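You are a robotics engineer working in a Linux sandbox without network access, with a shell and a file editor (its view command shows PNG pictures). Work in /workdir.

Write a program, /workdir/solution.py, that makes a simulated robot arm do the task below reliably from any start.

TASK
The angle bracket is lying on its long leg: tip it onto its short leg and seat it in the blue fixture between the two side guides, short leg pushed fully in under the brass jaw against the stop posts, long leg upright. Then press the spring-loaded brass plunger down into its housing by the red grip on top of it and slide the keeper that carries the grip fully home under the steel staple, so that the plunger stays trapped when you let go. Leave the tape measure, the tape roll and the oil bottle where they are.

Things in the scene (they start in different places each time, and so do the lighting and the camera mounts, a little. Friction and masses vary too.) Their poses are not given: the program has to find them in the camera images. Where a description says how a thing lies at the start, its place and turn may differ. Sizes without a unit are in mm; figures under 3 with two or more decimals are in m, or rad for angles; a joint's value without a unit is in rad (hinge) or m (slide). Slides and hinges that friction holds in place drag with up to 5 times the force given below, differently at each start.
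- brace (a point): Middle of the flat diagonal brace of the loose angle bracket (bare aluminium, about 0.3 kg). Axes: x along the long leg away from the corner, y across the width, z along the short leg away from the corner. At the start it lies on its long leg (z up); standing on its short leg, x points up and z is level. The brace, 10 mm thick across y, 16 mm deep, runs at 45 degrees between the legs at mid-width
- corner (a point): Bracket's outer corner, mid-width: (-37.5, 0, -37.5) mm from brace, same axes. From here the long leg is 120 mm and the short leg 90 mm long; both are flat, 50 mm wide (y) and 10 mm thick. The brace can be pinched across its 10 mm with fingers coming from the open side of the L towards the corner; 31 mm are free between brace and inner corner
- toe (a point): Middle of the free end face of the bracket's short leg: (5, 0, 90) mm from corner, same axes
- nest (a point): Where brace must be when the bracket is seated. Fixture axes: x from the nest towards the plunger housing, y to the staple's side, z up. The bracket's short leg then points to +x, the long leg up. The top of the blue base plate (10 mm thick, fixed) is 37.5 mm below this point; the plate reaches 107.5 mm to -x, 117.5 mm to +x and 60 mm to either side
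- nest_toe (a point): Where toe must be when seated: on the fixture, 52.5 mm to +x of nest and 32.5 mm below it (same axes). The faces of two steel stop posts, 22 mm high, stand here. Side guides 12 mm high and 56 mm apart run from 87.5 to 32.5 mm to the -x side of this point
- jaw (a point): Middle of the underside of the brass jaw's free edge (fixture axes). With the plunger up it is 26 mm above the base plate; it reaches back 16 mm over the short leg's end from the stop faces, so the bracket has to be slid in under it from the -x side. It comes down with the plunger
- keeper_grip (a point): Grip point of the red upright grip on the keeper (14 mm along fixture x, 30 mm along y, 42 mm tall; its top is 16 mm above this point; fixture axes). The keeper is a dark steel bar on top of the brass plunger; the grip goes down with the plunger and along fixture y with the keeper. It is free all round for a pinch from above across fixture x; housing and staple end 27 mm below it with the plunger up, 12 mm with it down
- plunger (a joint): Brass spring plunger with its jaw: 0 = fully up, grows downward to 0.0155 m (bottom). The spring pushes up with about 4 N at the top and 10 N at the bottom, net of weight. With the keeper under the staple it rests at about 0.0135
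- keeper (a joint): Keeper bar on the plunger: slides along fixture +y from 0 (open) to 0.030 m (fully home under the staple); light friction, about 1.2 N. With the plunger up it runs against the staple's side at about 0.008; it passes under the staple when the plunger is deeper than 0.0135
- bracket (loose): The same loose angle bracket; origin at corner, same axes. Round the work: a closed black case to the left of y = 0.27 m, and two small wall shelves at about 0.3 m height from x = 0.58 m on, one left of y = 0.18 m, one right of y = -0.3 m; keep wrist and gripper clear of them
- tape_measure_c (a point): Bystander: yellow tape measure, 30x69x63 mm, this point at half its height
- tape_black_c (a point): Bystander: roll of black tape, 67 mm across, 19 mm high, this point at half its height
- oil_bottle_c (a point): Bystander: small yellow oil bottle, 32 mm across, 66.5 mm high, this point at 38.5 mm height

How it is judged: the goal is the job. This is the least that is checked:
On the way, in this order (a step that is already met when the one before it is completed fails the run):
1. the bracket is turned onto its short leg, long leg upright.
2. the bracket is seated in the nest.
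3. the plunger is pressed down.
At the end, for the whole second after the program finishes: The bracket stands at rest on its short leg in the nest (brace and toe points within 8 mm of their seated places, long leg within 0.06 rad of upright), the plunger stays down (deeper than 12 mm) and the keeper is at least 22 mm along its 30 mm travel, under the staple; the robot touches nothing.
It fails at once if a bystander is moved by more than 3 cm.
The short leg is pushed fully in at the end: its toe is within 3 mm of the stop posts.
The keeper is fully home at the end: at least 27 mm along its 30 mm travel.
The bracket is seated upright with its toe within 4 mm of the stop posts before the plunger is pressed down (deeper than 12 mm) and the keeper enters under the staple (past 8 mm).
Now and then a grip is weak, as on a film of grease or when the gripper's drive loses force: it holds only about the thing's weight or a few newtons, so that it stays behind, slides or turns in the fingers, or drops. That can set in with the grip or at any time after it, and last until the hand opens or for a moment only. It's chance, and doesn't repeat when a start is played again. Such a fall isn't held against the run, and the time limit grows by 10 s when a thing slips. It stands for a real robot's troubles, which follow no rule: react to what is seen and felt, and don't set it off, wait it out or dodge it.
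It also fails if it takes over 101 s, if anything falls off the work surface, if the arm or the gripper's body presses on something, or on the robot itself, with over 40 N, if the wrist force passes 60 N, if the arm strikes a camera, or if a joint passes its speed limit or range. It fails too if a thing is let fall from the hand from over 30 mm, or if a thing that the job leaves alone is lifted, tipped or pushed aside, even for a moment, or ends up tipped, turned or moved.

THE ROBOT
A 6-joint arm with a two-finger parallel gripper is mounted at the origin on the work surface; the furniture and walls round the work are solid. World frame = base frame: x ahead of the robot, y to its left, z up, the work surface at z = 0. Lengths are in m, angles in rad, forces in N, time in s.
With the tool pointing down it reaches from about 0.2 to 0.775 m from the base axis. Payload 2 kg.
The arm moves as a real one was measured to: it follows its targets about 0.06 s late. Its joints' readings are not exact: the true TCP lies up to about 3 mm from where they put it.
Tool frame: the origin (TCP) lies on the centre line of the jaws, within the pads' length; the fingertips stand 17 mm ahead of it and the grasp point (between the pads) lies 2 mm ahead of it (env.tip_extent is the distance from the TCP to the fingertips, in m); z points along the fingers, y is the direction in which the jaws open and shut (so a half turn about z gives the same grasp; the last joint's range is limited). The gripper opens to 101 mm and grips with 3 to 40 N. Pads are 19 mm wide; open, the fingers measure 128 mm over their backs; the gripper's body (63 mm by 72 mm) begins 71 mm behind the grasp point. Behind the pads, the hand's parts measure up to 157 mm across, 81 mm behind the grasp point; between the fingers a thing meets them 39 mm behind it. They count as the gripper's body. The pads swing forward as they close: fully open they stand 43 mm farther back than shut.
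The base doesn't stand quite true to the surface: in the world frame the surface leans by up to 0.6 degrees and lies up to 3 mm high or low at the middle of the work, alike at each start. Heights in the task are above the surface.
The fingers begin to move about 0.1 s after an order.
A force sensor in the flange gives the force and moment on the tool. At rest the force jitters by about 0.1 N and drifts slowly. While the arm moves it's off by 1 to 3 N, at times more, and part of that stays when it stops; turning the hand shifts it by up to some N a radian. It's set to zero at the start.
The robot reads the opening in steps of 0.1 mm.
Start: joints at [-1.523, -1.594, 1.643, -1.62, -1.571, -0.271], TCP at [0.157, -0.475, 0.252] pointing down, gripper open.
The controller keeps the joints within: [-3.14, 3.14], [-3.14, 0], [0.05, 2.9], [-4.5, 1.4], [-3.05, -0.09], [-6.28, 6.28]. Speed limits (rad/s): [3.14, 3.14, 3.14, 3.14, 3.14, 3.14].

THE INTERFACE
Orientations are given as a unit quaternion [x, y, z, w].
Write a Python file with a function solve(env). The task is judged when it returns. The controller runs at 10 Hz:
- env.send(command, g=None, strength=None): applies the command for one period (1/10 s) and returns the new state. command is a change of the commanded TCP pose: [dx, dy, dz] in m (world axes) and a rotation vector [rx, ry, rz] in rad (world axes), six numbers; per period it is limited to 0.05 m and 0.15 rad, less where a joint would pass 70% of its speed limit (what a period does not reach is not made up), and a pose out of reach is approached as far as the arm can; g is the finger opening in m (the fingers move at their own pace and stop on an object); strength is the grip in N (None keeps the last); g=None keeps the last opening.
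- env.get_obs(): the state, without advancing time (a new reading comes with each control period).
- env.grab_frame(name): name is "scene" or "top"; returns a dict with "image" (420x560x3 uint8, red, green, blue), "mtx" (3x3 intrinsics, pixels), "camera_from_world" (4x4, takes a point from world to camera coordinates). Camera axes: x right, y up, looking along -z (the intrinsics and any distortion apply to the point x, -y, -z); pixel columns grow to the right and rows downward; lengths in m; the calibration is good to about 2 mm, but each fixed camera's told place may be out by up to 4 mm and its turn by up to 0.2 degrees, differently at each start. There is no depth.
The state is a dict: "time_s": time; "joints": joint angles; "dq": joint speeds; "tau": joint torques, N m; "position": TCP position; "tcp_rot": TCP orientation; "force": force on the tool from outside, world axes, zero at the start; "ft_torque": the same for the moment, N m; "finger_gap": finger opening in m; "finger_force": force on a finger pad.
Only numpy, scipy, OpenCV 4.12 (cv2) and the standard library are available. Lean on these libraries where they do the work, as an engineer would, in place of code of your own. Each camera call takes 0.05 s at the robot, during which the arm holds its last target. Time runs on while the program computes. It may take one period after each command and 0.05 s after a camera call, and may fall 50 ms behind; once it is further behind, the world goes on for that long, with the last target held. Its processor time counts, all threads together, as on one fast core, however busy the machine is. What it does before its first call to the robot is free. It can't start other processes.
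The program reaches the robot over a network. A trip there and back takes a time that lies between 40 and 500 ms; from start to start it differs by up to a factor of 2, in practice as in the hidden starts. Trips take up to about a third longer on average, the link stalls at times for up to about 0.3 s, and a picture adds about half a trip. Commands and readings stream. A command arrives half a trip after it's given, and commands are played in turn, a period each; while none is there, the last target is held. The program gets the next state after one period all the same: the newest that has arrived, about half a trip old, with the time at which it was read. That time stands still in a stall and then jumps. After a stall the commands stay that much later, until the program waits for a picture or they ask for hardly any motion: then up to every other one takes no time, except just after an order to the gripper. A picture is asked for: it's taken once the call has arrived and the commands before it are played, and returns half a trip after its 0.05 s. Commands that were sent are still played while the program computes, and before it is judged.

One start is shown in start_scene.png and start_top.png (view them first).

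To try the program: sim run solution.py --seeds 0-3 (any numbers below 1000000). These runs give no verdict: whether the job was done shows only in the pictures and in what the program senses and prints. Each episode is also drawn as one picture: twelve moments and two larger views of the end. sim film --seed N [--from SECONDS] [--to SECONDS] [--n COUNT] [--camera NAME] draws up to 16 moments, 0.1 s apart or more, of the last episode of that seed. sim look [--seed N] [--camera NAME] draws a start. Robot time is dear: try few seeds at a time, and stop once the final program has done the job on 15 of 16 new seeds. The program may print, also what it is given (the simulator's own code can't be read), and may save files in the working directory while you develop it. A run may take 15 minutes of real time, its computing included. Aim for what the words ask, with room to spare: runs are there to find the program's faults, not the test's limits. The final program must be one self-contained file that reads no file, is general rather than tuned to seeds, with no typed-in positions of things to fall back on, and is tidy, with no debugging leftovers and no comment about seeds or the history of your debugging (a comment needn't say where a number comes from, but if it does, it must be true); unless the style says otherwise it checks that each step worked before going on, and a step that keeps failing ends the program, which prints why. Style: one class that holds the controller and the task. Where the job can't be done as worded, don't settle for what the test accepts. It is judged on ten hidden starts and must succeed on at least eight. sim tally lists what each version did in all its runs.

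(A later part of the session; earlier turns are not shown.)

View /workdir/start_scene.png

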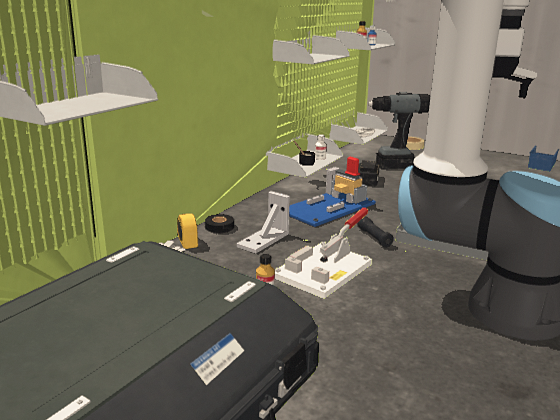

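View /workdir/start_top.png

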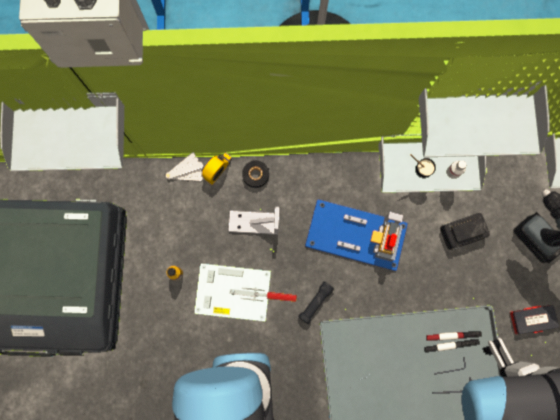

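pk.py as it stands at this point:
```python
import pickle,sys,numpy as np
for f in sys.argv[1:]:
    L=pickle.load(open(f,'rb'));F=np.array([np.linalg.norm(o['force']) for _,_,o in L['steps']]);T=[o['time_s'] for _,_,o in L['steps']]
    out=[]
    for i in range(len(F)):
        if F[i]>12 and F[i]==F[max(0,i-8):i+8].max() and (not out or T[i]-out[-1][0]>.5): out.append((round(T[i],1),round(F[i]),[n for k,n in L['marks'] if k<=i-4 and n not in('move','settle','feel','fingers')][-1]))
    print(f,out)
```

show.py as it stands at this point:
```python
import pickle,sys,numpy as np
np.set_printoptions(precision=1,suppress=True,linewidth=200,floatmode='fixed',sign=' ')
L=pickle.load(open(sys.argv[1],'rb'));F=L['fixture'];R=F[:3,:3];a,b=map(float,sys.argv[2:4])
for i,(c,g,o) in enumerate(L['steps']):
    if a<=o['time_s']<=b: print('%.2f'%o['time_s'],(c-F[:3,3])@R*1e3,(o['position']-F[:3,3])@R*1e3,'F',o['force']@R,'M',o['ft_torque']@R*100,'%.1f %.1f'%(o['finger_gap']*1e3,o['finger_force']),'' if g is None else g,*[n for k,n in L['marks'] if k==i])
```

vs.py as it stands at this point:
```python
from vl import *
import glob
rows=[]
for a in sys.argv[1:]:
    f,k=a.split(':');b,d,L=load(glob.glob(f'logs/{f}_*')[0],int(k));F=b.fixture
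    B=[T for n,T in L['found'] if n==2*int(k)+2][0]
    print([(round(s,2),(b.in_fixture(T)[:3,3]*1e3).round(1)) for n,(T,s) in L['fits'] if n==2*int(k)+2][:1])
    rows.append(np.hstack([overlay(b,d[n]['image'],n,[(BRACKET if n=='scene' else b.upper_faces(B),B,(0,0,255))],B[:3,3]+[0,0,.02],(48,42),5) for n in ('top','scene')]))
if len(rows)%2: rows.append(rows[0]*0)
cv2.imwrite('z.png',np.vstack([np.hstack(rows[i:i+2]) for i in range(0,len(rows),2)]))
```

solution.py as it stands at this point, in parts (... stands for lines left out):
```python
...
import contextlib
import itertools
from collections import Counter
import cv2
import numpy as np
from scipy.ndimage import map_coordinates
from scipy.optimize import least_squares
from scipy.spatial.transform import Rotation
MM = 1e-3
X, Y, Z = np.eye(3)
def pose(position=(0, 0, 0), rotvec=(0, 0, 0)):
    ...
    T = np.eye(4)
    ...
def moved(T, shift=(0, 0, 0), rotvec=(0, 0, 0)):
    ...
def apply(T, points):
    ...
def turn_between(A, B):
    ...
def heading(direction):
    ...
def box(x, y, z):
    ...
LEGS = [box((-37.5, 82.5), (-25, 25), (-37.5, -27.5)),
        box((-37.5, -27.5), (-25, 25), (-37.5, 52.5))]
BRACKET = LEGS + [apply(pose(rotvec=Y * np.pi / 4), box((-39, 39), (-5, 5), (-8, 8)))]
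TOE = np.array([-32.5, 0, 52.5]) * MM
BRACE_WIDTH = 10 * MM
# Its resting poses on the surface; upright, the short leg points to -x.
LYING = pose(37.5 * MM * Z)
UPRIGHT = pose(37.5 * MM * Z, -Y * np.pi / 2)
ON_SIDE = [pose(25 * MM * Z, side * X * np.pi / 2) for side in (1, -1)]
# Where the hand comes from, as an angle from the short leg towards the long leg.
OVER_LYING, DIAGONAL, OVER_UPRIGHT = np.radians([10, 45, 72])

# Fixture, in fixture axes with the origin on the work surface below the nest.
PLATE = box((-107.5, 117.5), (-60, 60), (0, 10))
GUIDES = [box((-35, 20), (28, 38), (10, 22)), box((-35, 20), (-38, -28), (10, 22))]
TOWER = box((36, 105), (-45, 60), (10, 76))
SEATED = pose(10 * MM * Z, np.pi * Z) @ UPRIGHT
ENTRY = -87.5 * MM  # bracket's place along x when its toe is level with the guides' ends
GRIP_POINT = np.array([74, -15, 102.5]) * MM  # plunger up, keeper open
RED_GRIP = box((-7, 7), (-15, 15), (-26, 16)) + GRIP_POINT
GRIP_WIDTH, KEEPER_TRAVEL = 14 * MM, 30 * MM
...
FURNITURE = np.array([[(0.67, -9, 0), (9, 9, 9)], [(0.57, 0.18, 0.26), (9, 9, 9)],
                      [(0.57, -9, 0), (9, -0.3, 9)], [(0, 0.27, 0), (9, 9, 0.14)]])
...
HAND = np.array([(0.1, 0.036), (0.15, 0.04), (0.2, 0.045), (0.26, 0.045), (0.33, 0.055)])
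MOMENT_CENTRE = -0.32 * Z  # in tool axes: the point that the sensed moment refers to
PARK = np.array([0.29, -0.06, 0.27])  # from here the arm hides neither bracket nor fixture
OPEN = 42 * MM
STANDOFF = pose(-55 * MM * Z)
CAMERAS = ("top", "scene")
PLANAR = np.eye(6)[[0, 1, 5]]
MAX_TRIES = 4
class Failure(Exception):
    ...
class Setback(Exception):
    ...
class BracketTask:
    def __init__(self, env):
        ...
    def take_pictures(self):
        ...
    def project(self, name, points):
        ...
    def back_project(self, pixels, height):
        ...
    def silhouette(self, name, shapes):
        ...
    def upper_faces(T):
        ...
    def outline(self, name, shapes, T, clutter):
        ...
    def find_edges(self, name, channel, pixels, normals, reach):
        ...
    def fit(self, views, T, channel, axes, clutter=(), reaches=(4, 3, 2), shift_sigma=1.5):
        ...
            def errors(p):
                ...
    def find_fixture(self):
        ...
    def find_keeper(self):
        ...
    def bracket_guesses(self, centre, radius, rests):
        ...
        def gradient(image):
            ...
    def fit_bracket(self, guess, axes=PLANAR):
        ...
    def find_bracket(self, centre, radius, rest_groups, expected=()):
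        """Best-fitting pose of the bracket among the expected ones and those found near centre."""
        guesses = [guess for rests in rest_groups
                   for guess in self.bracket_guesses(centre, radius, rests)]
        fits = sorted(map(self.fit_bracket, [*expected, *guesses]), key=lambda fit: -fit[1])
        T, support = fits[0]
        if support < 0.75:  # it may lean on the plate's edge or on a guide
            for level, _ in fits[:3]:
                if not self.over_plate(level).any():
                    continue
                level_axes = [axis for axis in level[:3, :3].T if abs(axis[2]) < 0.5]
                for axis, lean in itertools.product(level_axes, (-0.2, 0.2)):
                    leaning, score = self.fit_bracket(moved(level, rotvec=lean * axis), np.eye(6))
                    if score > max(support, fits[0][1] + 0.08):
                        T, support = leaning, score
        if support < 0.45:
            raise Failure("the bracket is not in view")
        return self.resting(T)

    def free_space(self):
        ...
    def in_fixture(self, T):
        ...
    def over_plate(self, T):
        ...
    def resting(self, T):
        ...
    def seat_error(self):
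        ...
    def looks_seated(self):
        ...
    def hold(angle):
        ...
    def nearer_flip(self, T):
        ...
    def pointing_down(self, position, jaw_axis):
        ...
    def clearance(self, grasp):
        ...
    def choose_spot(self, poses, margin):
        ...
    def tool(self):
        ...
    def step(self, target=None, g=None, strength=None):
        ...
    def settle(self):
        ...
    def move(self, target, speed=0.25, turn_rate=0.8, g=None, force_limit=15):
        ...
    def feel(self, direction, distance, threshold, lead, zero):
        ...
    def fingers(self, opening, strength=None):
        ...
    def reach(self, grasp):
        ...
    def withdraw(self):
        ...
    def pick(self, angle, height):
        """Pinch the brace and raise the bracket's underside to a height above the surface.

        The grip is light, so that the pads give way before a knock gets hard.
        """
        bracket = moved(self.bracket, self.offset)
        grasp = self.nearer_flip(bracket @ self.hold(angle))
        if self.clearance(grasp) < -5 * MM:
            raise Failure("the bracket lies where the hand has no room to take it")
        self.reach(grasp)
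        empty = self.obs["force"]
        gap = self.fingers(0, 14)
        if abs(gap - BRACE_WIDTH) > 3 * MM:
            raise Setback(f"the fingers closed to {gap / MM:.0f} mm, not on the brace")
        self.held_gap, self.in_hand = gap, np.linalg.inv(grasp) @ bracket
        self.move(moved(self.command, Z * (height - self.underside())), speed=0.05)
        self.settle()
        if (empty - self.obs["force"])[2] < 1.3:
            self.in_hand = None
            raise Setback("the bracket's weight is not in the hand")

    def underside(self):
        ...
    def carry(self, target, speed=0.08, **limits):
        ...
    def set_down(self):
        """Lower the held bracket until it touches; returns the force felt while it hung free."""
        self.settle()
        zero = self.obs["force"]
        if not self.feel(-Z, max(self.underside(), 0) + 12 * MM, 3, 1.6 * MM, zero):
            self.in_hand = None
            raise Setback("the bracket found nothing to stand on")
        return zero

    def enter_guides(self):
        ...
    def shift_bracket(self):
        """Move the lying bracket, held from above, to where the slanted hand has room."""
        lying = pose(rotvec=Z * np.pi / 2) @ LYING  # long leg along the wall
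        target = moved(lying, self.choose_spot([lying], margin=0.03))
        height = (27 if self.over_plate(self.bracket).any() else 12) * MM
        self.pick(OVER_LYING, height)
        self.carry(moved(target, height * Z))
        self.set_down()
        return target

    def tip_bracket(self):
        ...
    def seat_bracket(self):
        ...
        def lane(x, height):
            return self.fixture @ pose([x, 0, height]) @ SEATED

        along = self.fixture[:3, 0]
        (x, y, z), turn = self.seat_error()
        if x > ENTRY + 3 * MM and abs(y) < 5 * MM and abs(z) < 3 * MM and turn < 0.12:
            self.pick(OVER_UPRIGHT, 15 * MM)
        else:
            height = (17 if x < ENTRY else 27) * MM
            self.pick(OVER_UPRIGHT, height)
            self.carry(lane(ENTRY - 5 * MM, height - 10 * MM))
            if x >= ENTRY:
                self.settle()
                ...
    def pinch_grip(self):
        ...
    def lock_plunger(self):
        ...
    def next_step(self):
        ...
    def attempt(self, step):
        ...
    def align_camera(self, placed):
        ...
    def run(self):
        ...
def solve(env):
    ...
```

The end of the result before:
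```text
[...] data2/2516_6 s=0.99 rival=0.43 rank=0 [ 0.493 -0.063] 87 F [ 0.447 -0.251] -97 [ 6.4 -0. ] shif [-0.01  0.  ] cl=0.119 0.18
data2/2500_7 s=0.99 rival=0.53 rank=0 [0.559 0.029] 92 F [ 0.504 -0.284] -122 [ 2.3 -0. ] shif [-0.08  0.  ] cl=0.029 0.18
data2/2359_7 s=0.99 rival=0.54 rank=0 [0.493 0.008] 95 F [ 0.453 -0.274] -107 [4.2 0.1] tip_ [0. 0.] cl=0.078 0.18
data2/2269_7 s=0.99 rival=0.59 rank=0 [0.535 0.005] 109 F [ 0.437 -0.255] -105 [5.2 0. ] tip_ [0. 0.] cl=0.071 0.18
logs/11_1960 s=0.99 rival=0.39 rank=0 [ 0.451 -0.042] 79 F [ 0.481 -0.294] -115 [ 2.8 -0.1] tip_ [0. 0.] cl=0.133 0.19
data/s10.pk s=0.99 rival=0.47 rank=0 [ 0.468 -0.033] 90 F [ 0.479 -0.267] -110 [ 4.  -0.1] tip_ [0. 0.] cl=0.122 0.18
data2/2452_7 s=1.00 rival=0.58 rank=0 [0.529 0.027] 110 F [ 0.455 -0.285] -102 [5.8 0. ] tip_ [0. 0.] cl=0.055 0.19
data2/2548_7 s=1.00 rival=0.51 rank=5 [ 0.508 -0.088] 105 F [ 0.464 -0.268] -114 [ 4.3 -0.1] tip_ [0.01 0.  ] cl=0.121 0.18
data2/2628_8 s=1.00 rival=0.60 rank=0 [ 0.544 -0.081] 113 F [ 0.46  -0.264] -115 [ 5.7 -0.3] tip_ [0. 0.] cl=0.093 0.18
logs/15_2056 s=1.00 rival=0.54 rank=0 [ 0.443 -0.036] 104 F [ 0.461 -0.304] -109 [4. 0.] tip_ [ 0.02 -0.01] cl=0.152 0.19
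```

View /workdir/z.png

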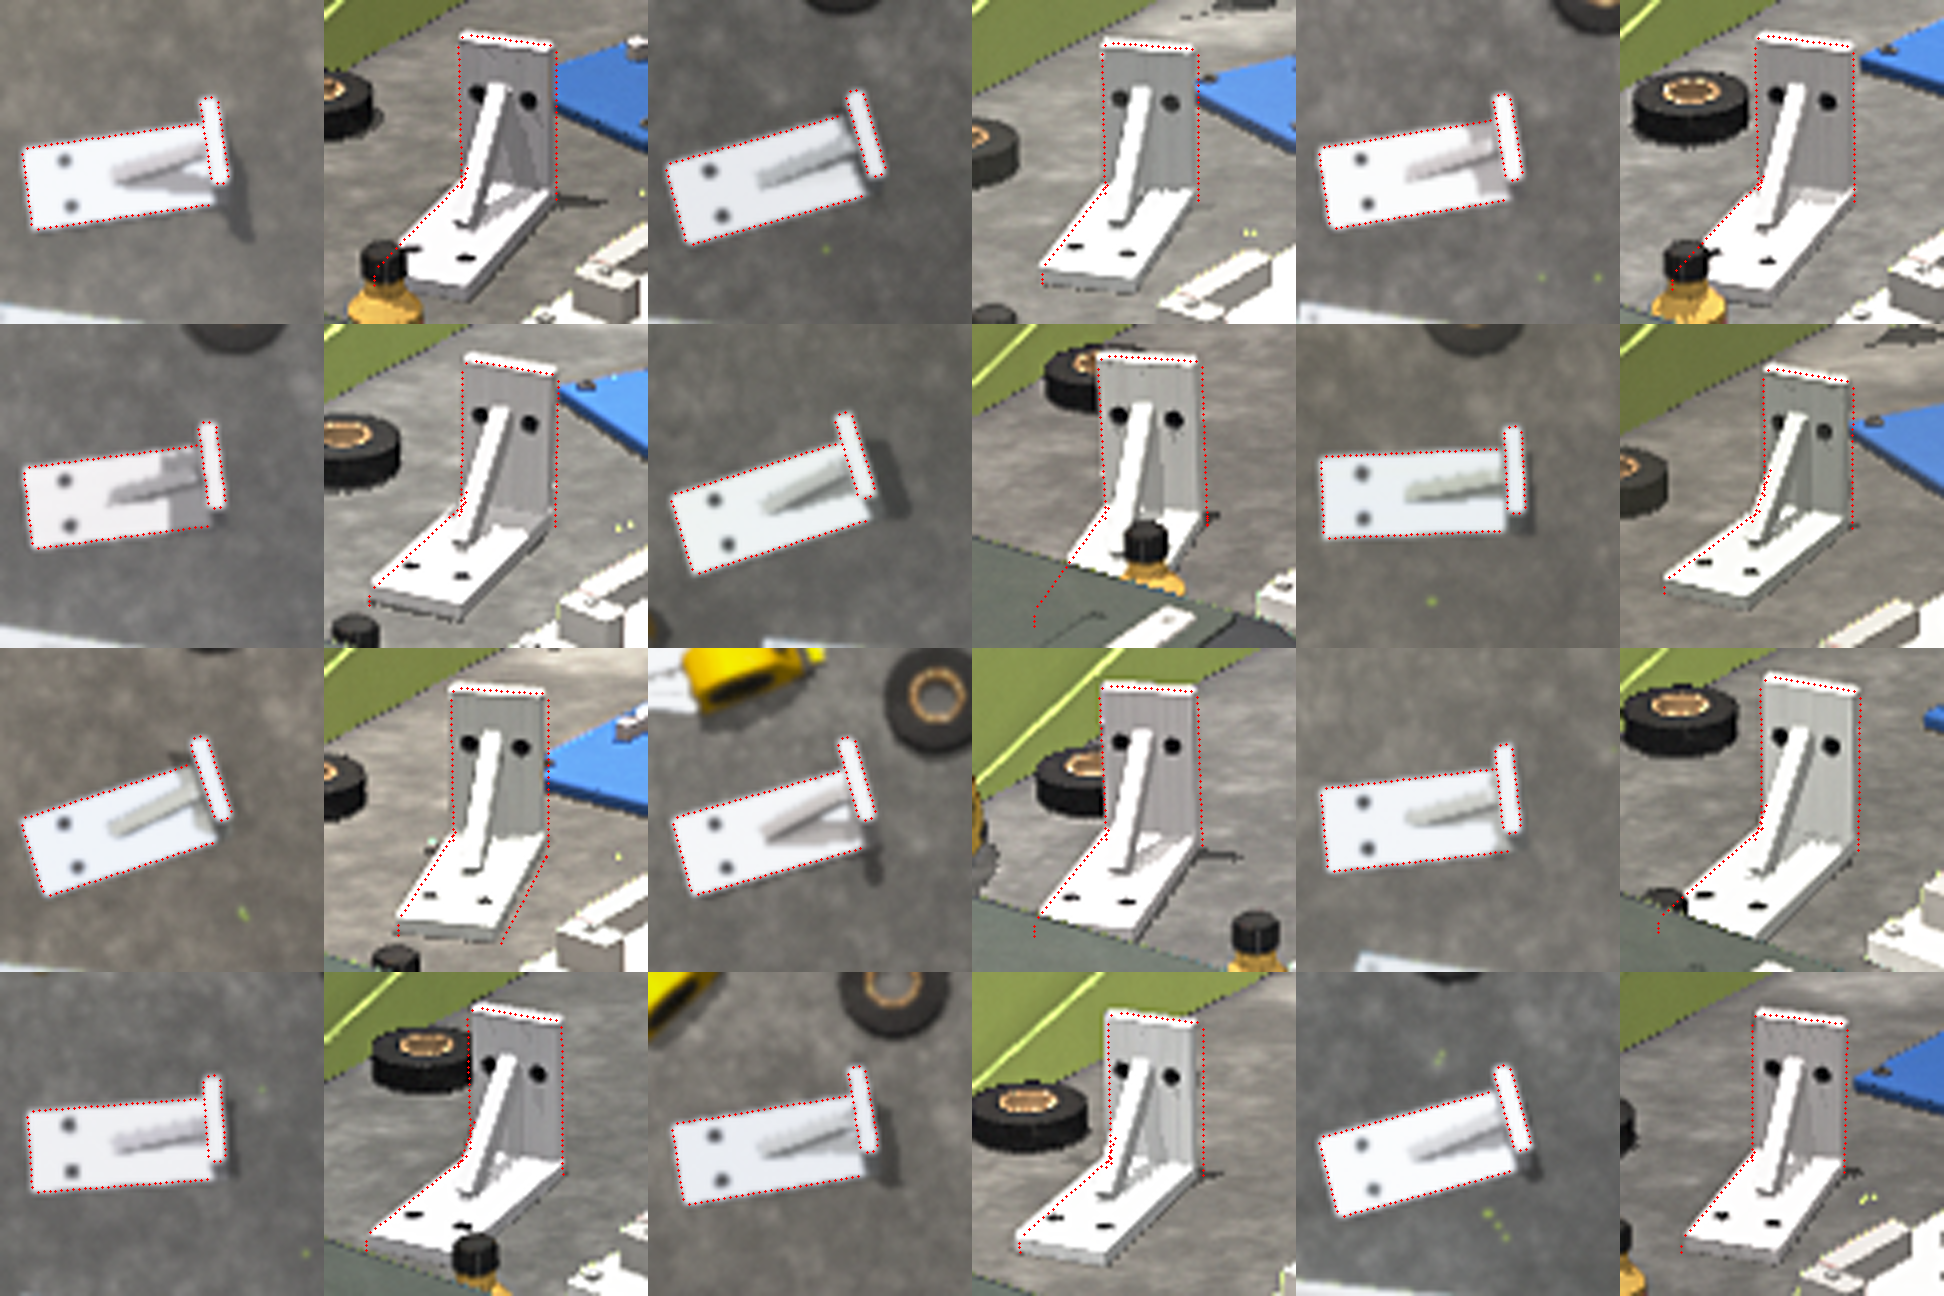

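```bash
cd /workdir; python3 - <<'E'
s=open('solution.py').read()
def rep(a,b):
    global s
    assert s.count(a)==1,(a,s.count(a))
    s=s.replace(a,b)
rep("if support < 0.45:","if support < 0.58:")
rep('''        if (empty - self.obs["force"])[2] < 1.3:
            self.in_hand = None
            raise Setback("the bracket's weight is not in the hand")''','''        weight = (empty - self.obs["force"])[2]
        if weight < 1.3 or self.obs["finger_gap"] < gap - 0.45 * MM:  # pads sink in as they slide off
            self.in_hand = None
            raise Setback("the bracket stayed behind")''')
rep("OVER_LYING, DIAGONAL, OVER_UPRIGHT = np.radians([10, 45, 72])","OVER_LYING, CLOSE_OVER_LYING, DIAGONAL, OVER_UPRIGHT = np.radians([10, 4, 45, 72])")
rep('''        self.pick(OVER_LYING, height)''','''        has_room = self.clearance(self.bracket @ self.hold(OVER_LYING)) > 0.005
        self.pick(OVER_LYING if has_room else CLOSE_OVER_LYING, height)''')
s=s.replace("3, 1.6 * MM","3, 1.8 * MM")
open('solution.py','w').write(s)
E
python3 - <<'E'
import pickle,glob,numpy as np
for f in sorted(glob.glob('/workdir/logs/1[2-8]_*')):
    L=pickle.load(open(f,'rb'));M=L['marks'];S=L['steps'];out=[]
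    for i,(k,n) in enumerate(M):
        if n=='pick':
            rest=M[i:];kf=[k for k,n in rest if n=='fingers'][0]
            j=[j for j,(k,n) in enumerate(rest) if n=='fingers'][0];km=rest[j+1][0];ke=rest[j+3][0]
            out.append((round(S[kf-1][2]['force'][2]-S[ke-1][2]['force'][2],1),round((S[km-1][2]['finger_gap']-S[ke-1][2]['finger_gap'])*1e3,2)))
    print(f[-12:],[(float(a),float(b)) for a,b in out])
E
cat > x_fault.py <<'E'
MODE=open('/workdir/mode.txt').read().split()
_step=BracketTask.step; _eg=BracketTask.enter_guides; _al=BracketTask.align_camera
def align(self,p):
    _al(self,p)
    for m in MODE:
        if m.startswith('off'): self.offset=self.offset+float(m[3:])*MM*self.fixture[:3,1]
BracketTask.align_camera=align
def drop(self,m):
    MODE.remove(m); print('  inject',m,self.obs['time_s']); self._drop=6
def step(self,target=None,g=None,strength=None):
    if self.in_hand is not None:
        B=self.command@self.in_hand; x=self.in_fixture(B)[0,3]*1e3
        for m in list(MODE):
            if m.startswith('tip') and float(m[3:])<np.degrees(np.arcsin(np.clip(B[2,0],-1,1)))<89: drop(self,m)
            if m.startswith('carry') and B[2,0]>.99 and self.went_well.get(self.tip_bracket) and x>float(m[5:]): drop(self,m)
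    elif self.held_gap and 'key' in MODE and self.in_fixture(self.command)[1,3]>0: drop(self,'key')
    d=getattr(self,'_drop',0)
    if d:
        self._drop=d-1
        if d==6: g=.02
        if d==1: self.held_gap=self.in_hand=None; raise Setback('injected drop')
    _step(self,target,g,strength)
BracketTask.step=step
E
python3 mkdev.py x_fault.py
run(){ echo "== $1"; echo "$1" > mode.txt; sim run dev.py --seeds $2 --film | grep -v "choose_spot\|printed\|1 run"; }
run "off6 key" 20; run "tip60 carry-150" 21;  run "off-6 carry-50" 27
```

```text
s/12_1959.pk [(2.8, 0.0), (3.5, 0.0)]
s/13_1958.pk [(3.5, 0.0), (3.7, 0.0)]
s/14_1989.pk [(4.1, 0.0), (0.2, 0.0), (4.3, 0.0)]
s/15_2056.pk [(3.4, 0.22), (3.6, 0.0)]
s/16_1957.pk [(2.2, 0.55), (4.9, 0.0), (3.6, 0.0), (4.7, 0.0)]
s/17_2064.pk [(2.3, 0.0), (2.5, 0.0)]
s/18_2067.pk [(3.0, 0.0), (2.4, 0.11)]
== off6 key
seed 20: ran (84.11 s, 3.59 s of it while the program computed)
  peaks (forces smoothed over 0.04 s; joint_speed as a share of its limit): {'wrist_N': 31.12, 'joint_speed': 0.59}
      0.0 bracket [ 0.4512 -0.0423  0.0375] up [0. 0. 1.] in fixture [-215.8 -132.3   37.5] [0.99 0.39 0.39] 6 offset [0. 0. 0.]
      2.9 keeper [ 2.8 -0.1]
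      20.8 bracket [ 0.4474 -0.0478  0.0375] up [1. 0. 0.] in fixture [-209.2 -133.5   37.5] [0.97 0.97 0.97] 19 offset [0. 0. 0.]
      20.8 keeper [ 2.8 -0.1]
      49.3 bracket [ 0.4819 -0.2938  0.0475] up [1. 0. 0.] in fixture [-0.   0.6 47.5] [0.79 0.77 0.59] 19 offset [ 1.1 -0.5  0. ]
      49.3 keeper [ 2.8 -0.1]
      49.3 keeper [ 2.8 -0.1]
      inject key 61.85
    lock_plunger: injected drop
      65.2 bracket [ 0.482  -0.294   0.0475] up [1. 0. 0.] in fixture [ 0.1  0.7 47.5] [0.79 0.78 0.78] 19 offset [ 1.1 -0.5  0. ]
      65.2 keeper [14.4 13.1]
      65.2 keeper [14.4 13.1]
      80.6 bracket [ 0.4819 -0.2939  0.0475] up [1. 0. 0.] in fixture [ 0.1  0.5 47.5] [0.77 0.63 0.56] 19 offset [ 1.1 -0.5  0. ]
      80.6 keeper [30.6 13.3]
    Done: the bracket is seated and the keeper is home.
    log /workdir/logs/19_2724.pk
seed 20 drawn, picture: /workdir/pics/film_93_20.png
== tip60 carry-150
seed 21: ran (94.38 s, 6.55 s of it while the program computed)
  peaks (forces smoothed over 0.04 s; joint_speed as a share of its limit): {'wrist_N': 29.58, 'joint_speed': 0.54}
      0.0 bracket [0.495  0.002  0.0375] up [0. 0. 1.] in fixture [-243.2  -99.3   37.5] [0.8  0.53 0.41] 6 offset [0. 0. 0.]
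      2.5 keeper [ 2.8 -0.2]
      inject tip60 9.3083
    tip_bracket: the hand ran into something
      12.2 bracket [ 0.4967 -0.0017  0.0375] up [0. 0. 1.] in fixture [-240.8  -96.    37.5] [0.86 0.86 0.68] 19 offset [0. 0. 0.]
      12.2 keeper [ 2.7 -0.2]
      24.1 bracket [ 0.4798 -0.0025  0.0375] up [0. 0. 1.] in fixture [-231.7 -110.3   37.5] [0.8  0.79 0.79] 19 offset [0. 0. 0.]
      24.1 keeper [ 2.8 -0.2]
      38.9 bracket [0.4809 0.0011 0.0375] up [1. 0. 0.] in fixture [-235.4 -111.1   37.5] [0.85 0.84 0.83] 19 offset [0. 0. 0.]
      38.9 keeper [ 2.7 -0.2]
      inject carry-150 46.0417
    seat_bracket: injected drop
      49.0 bracket [ 0.5108 -0.1278  0.0432] up [ 0.9861 -0.0003  0.1659] in fixture [-138.3  -21.3   43.2] [0.95 0.89 0.76] 31 offset [ 0.7 -0.4  0. ]
      49.0 keeper [ 2.7 -0.2]
    seat_bracket: the hand ran into something
      63.3 bracket [ 0.4737 -0.2383  0.0475] up [1. 0. 0.] in fixture [-24.    1.3  47.5] [0.87 0.86 0.64] 19 offset [ 0.7 -0.4  0. ]
      63.3 keeper [ 2.7 -0.2]
      75.8 bracket [ 0.4608 -0.2588  0.0475] up [1. 0. 0.] in fixture [ 0.3  0.3 47.5] [0.77 0.77 0.63] 19 offset [ 0.7 -0.4  0. ]
      75.8 keeper [ 2.8 -0.2]
      75.8 keeper [ 2.8 -0.2]
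      91.4 bracket [ 0.4607 -0.2589  0.0475] up [1. 0. 0.] in fixture [ 0.4  0.3 47.5] [0.78 0.78 0.75] 31 offset [ 0.7 -0.4  0. ]
      91.4 keeper [31.7 13.5]
    Done: the bracket is seated and the keeper is home.
    log /workdir/logs/20_2744.pk
seed 21 drawn, picture: /workdir/pics/film_94_21.png
== off-6 carry-50
seed 27: ran (68.38 s, 3.55 s of it while the program computed)
  peaks (forces smoothed over 0.04 s; joint_speed as a share of its limit): {'wrist_N': 28.34, 'joint_speed': 0.48}
      0.0 bracket [0.5218 0.0127 0.0375] up [0. 0. 1.] in fixture [-267.4   24.1   37.5] [0.99 0.62 0.37] 6 offset [0. 0. 0.]
      2.6 keeper [4.  0.1]
      18.1 bracket [0.5222 0.0104 0.0375] up [1. 0. 0.] in fixture [-265.1   24.6   37.5] [0.85 0.85 0.62] 19 offset [0. 0. 0.]
      18.1 keeper [4.  0.1]
      inject carry-50 32.5167
    seat_bracket: injected drop
      35.7 bracket [ 0.4874 -0.216   0.0475] up [1. 0. 0.] in fixture [-37.7  -2.5  47.5] [0.83 0.81 0.8 ] 19 offset [-3.4  0.1  0. ]
      35.7 keeper [4.  0.1]
      49.5 bracket [ 0.4869 -0.2536  0.0475] up [1. 0. 0.] in fixture [-0.1 -1.8 47.5] [0.78 0.78 0.58] 19 offset [-3.4  0.1  0. ]
      49.5 keeper [4.  0.1]
      49.5 keeper [4.  0.1]
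      65.4 bracket [ 0.4868 -0.2536  0.0475] up [1. 0. 0.] in fixture [-0.1 -1.9 47.5] [0.77 0.76 0.61] 19 offset [-3.4  0.1  0. ]
      65.4 keeper [32.1 13.4]
    Done: the bracket is seated and the keeper is home.
    log /workdir/logs/21_2833.pk
seed 27 drawn, picture: /workdir/pics/film_95_27.png
```

```bash
cd /workdir; python3 pk.py logs/19_* logs/2[01]_*; python3 show.py logs/20_* 9 11.2; echo; python3 show.py logs/20_* 52.5 61 | awk 'NR%2==0 || /[a-z]$/'; python3 vs.py 20:4 19:2 21:2 20:1
```

View /workdir/z.png

```text
logs/19_2724.pk [(18.3, 30, 'set_down'), (43.8, 18, 'set_down'), (46.5, 13, 'set_down'), (60.5, 23, 'pinch_grip'), (74.6, 22, 'pinch_grip'), (78.1, 31, 'pinch_grip')]
logs/20_2744.pk [(9.7, 21, 'carry'), (21.8, 19, 'set_down'), (36.4, 18, 'set_down'), (60.7, 22, 'set_down'), (71.4, 17, 'set_down'), (73.2, 13, 'set_down'), (84.8, 23, 'pinch_grip'), (85.8, 13, 'pinch_grip'), (86.9, 12, 'pinch_grip'), (88.8, 30, 'pinch_grip')]
logs/21_2833.pk [(15.6, 23, 'set_down'), (23.7, 15, 'reach'), (44.8, 17, 'set_down'), (58.6, 25, 'pinch_grip'), (60.1, 14, 'pinch_grip'), (62.8, 31, 'pinch_grip')]
9.05 [-242.6 -100.1   63.4] [-243.4 -100.3   64.5] F [-0.2  0.8  3.1] M [-24.2  17.5   1.7] 8.9 12.2 
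9.13 [-242.3 -100.0   63.0] [-243.2 -100.2   64.2] F [-0.6  0.6  3.3] M [-20.8  15.5   1.9] 8.8 11.9 
9.23 [-242.1  -99.9   62.7] [-242.9 -100.1   63.8] F [-1.3  0.5  3.3] M [-18.4   8.9   0.8] 8.7 11.9 
9.31 [-241.8  -99.8   62.3] [-242.7 -100.0   63.5] F [-0.4  0.8  3.7] M [-17.5  -0.2   1.5] 8.6 11.9 
9.45 [-241.6  -99.7   62.0] [-242.3  -99.9   63.0] F [-0.7  1.1  3.2] M [-9.9 -0.2  1.6] 8.2 11.9 0.02
9.54 [-241.3  -99.6   61.6] [-242.0  -99.3   63.0] F [  1.3   0.4  14.3] M [ 1.2 -6.7  4.1] 8.2 13.6 
9.65 [-241.7  -99.5   62.3] [-241.9  -98.7   63.3] F [  2.2   0.5  21.0] M [ 12.2  68.6   7.0] 8.2 15.4  move
9.75 [-242.0  -99.3   63.0] [-241.4  -99.5   62.0] F [-0.2  0.2  0.2] M [-10.6 -82.8   2.4] 16.4 0.0 
9.83 [-242.0  -99.3   63.0] [-240.5  -99.9   60.8] F [ 2.9  1.6 -1.9] M [  -5.5 -135.5   -4.5] 20.0 0.0  set_down settle
9.83 [-242.0  -99.3   63.0] [-240.5  -99.9   60.8] F [ 2.9  1.6 -1.9] M [  -5.5 -135.5   -4.5] 20.0 0.0 0.042 withdraw fingers
9.83 [-242.0  -99.3   63.0] [-240.5  -99.9   60.8] F [ 2.9  1.6 -1.9] M [  -5.5 -135.5   -4.5] 20.0 0.0 
10.15 [-242.0  -99.3   63.0] [-242.4  -99.5   63.2] F [-0.1  0.5  0.1] M [-12.5 -52.8  -0.6] 20.0 0.0 
10.24 [-242.0  -99.3   63.0] [-242.1  -99.4   63.1] F [ 0.1  0.6  0.4] M [-12.4 -53.2  -1.2] 20.0 0.0 
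10.34 [-242.0  -99.3   63.0] [-242.1  -99.4   63.1] F [-0.2  0.7 -0.0] M [-13.2 -53.1  -1.1] 30.4 0.0 
10.43 [-242.0  -99.3   63.0] [-242.0  -99.4   63.0] F [-0.3  0.6  0.2] M [-12.5 -52.5  -1.7] 41.4 0.0 
10.54 [-240.9  -99.6   66.6] [-242.0  -99.4   63.0] F [-0.2  0.8  0.3] M [-13.7 -52.1  -1.4] 42.0 0.0  move
10.65 [-238.0 -100.2   76.2] [-242.0  -99.4   63.0] F [-0.2  1.1  0.3] M [-12.9 -53.0  -0.8] 42.0 0.0 
10.75 [-233.9 -101.0   89.3] [-242.0  -99.3   63.1] F [-0.2  0.6 -0.1] M [-13.1 -52.7  -2.0] 42.0 0.0 
10.85 [-229.8 -101.8  102.4] [-241.4  -99.6   64.8] F [-0.5  0.7 -0.1] M [-12.6 -53.1  -1.3] 42.0 0.0 
10.95 [-226.8 -102.4  112.0] [-239.3 -100.1   71.5] F [-0.3  0.6 -0.2] M [-12.8 -53.1  -1.8] 42.0 0.0 
11.04 [-225.7 -102.6  115.5] [-236.1 -100.6   82.0] F [-0.3  0.4 -0.1] M [-10.9 -51.5  -0.6] 42.0 0.0 
11.13 [-225.7 -102.6  129.1] [-232.4 -101.2   94.1] F [-0.1  0.9 -0.0] M [-13.0 -54.3  -1.8] 42.0 0.0  move

52.63 [-129.9  -18.2  101.6] [-129.9  -18.2  101.5] F [-0.1  0.6  0.6] M [  5.7 -21.9  -0.8] 42.0 0.0 
52.73 [-130.1  -18.2  100.2] [-129.9  -18.2  101.6] F [-0.2  0.4  0.8] M [  6.1 -22.0  -1.0] 42.0 0.0  move
52.83 [-130.7  -18.4   96.4] [-129.9  -18.2  101.6] F [ 0.0  0.3  0.6] M [  5.9 -22.5  -1.7] 42.0 0.0 
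52.99 [-132.6  -18.9   82.8] [-130.3  -18.2   99.2] F [-0.0  0.7  0.9] M [  5.4 -22.9  -2.4] 42.0 0.0 
53.23 [-135.0  -19.6   66.0] [-132.3  -18.8   85.0] F [-0.1  0.1  0.4] M [  5.1 -23.2  -1.5] 42.0 0.0 
53.41 [-137.0  -20.1   52.4] [-134.4  -19.4   70.5] F [-0.5  0.5 -0.1] M [  3.8 -24.5  -1.7] 42.0 0.0 
53.61 [-137.7  -20.3   47.2] [-136.5  -20.0   55.6] F [ 0.1  0.2  0.5] M [  5.2 -21.9  -2.1] 42.0 0.0 
53.73 [-137.7  -20.3   47.2] [-137.3  -20.2   49.9] F [ 0.3  0.3  0.3] M [  6.5 -22.9  -1.0] 42.0 0.0  settle
53.83 [-137.7  -20.3   47.2] [-137.6  -20.4   47.7] F [ 0.0  0.0  0.3] M [  6.2 -22.1  -2.3] 42.0 0.0 
54.03 [-137.7  -20.3   47.2] [-137.7  -20.3   47.2] F [ 0.2  0.3  0.3] M [  5.2 -23.2  -2.0] 42.0 0.0 0 fingers
54.19 [-137.7  -20.3   47.2] [-137.7  -20.3   47.2] F [ 0.2 -0.0 -0.0] M [  4.6 -23.0  -1.2] 42.0 0.0 
54.41 [-137.7  -20.3   47.2] [-137.7  -20.3   47.2] F [ 0.2  0.7  0.1] M [  5.2 -23.6  -2.0] 20.0 0.0 
54.62 [-137.7  -20.3   47.2] [-137.8  -20.2   47.3] F [-0.3  0.3  1.0] M [  6.1 -13.6  -0.6] 9.6 14.2 
54.69 [-137.7  -20.3   49.7] [-137.8  -20.2   47.2] F [-0.1  0.4  1.3] M [  6.3 -13.4  -1.1] 9.6 14.2  move
54.80 [-137.7  -20.3   55.7] [-137.8  -20.2   47.2] F [-0.1  0.5  1.0] M [  6.5 -14.2   0.4] 9.6 14.2 
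55.02 [-137.7  -20.3   64.2] [-137.7  -20.6   52.6] F [ 0.6  0.7 -2.1] M [  8.2 -34.7  -0.9] 9.6 13.7 
55.11 [-137.7  -20.3   64.2] [-137.7  -20.4   57.7] F [ 0.3  0.8 -2.3] M [  8.7 -35.5  -1.2] 9.6 13.7  settle
55.19 [-137.7  -20.3   64.2] [-137.7  -20.3   62.1] F [ 0.2  0.8 -2.0] M [  9.8 -34.9  -1.6] 9.6 13.7 
55.42 [-135.4  -19.2   63.9] [-137.7  -20.4   64.0] F [-0.0  0.8 -2.3] M [  7.4 -36.0  -2.3] 9.6 13.7  carry move
55.62 [-119.7  -12.1   61.9] [-136.8  -19.9   63.9] F [-0.5  0.5 -2.1] M [  7.5 -31.8  -0.9] 9.6 13.7 
55.83 [-100.0   -3.1   59.4] [-123.4  -13.8   62.2] F [-0.5 -0.4 -1.0] M [  7.1 -45.9  -0.8] 9.6 13.7 
56.01 [-91.3   0.8  58.3] [-105.8   -5.9   59.9] F [-0.2  1.0 -2.6] M [  3.5 -65.9  -0.8] 9.6 13.7 
56.12 [-91.3   0.8  58.3] [-96.3  -1.7  58.7] F [ 0.3  0.0 -2.2] M [  1.1 -75.1  -0.8] 9.6 13.7  enter_guides settle
56.23 [-91.3   0.8  58.3] [-91.8   0.3  58.1] F [-0.1  0.8 -1.7] M [ -0.3 -77.4  -1.5] 9.6 13.7 
56.42 [-90.6   0.8  58.3] [-91.2   0.7  58.1] F [-0.3  0.2 -1.8] M [ -0.7 -75.3  -0.1] 9.6 13.7  feel
56.61 [-89.4   0.8  58.3] [-91.0   0.8  58.2] F [-0.6  0.3 -1.0] M [  0.7 -56.0  -0.4] 9.5 13.2 
56.83 [-88.2   0.8  58.3] [-89.7   0.8  58.3] F [-0.8  0.2 -0.9] M [ -0.7 -49.6   0.8] 9.5 13.2 
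57.03 [-86.9   0.8  58.3] [-88.5   0.8  58.3] F [-0.6  0.4 -0.3] M [  0.4 -44.4  -1.0] 9.5 13.2 
57.23 [-85.7   0.8  58.3] [-87.3   0.8  58.3] F [-1.0  0.8 -0.2] M [ -1.0 -40.1  -0.9] 9.5 13.3 
57.43 [-84.5   0.8  58.3] [-86.0   0.8  58.3] F [-0.8  0.8  0.3] M [ -0.6 -34.5   0.4] 9.5 13.3 
57.63 [-83.2   0.8  58.3] [-84.8   0.9  58.3] F [-1.0  0.5  0.8] M [  0.1 -30.7   0.3] 9.5 13.3 
57.83 [-82.2   0.8  58.3] [-83.6   0.9  58.4] F [-1.2  0.9  0.8] M [ -1.4 -26.0  -0.6] 9.5 13.4 
58.02 [-81.3   0.8  58.3] [-82.5   0.9  58.4] F [-1.0  0.7  1.1] M [ -0.8 -23.6  -0.4] 9.5 13.4 
58.23 [-80.8   0.8  58.3] [-81.5   0.9  58.4] F [-1.1  1.0  1.2] M [ -0.5 -17.9  -1.6] 9.5 13.4  carry move
58.40 [-77.1   0.8  58.2] [-81.2   0.9  58.4] F [-1.1  0.7  1.5] M [ -0.7 -14.8  -1.7] 9.5 13.4 
58.62 [-70.1   0.8  58.0] [-78.3   0.9  58.4] F [-1.0  0.8  2.5] M [-2.1  1.5 -2.4] 9.5 13.6 
58.83 [-60.4   0.8  57.8] [-71.7   1.0  58.3] F [-1.3  0.7  3.3] M [-2.1 17.6 -1.4] 9.5 13.7 
59.03 [-49.0   0.8  57.5] [-62.5   1.0  58.0] F [-1.5  1.0  2.6] M [-0.2 11.2 -0.5] 9.5 13.7 
59.23 [-37.0   0.8  57.1] [-51.8   1.0  57.7] F [-0.9  0.4  3.1] M [  0.9  11.6   0.2] 9.5 13.7 
59.43 [-25.6   0.8  56.9] [-39.5   1.1  57.5] F [-1.5  0.6  5.4] M [-2.3 49.5 -0.8] 9.5 14.0 
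59.62 [-16.0   0.8  56.6] [-28.4   1.3  57.4] F [-2.4  0.2  8.2] M [-3.3 93.5 -1.8] 9.5 14.4 
59.81 [-17.4   1.1  57.0] [-19.1   1.4  57.4] F [-2.7  0.6 10.5] M [ -4.8 129.5  -0.0] 9.5 14.7  move
60.02 [-22.7   1.4  57.4] [-14.2   1.7  57.4] F [ 2.6  0.5  8.5] M [ -1.0 -27.5  -2.0] 9.5 14.6  set_down settle
60.22 [-22.7   1.4  57.4] [-22.7   1.5  57.6] F [ 1.0  0.6  2.5] M [ -3.5 -38.8  -3.4] 9.5 13.7 
60.31 [-22.7   1.4  56.9] [-22.7   1.5  57.6] F [ 1.1  0.6  2.7] M [-10.2 -31.7  -0.1] 9.5 13.8  feel
60.41 [-22.7   1.4  56.4] [-22.7   1.5  57.6] F [ 0.9  0.8  3.1] M [-10.8 -26.4   0.1] 9.5 13.8 
60.63 [-22.7   1.4  57.5] [-22.7   1.9  57.4] F [ 0.9 -2.3 16.4] M [-101.4  109.7   27.0] 9.5 15.7 
60.71 [-22.7   1.4  57.5] [-22.7   2.1  57.3] F [ 0.7 -3.1 21.8] M [-127.3  157.3   32.1] 9.5 16.4 0.042 withdraw fingers
60.83 [-22.7   1.4  57.5] [-22.7   2.0  57.5] F [-0.1  1.3  2.6] M [ 16.7 -15.4 -10.5] 9.5 13.7 
[(np.float64(0.15), array([-232.5, -113.7,   37.5]))]
[(np.float64(0.79), array([-0. ,  0.6, 47.5]))]
[(np.float64(0.11), array([-279.9,    6.8,   37.5]))]
[(np.float64(0.32), array([-242.3,  -90.2,   37.5]))]
```

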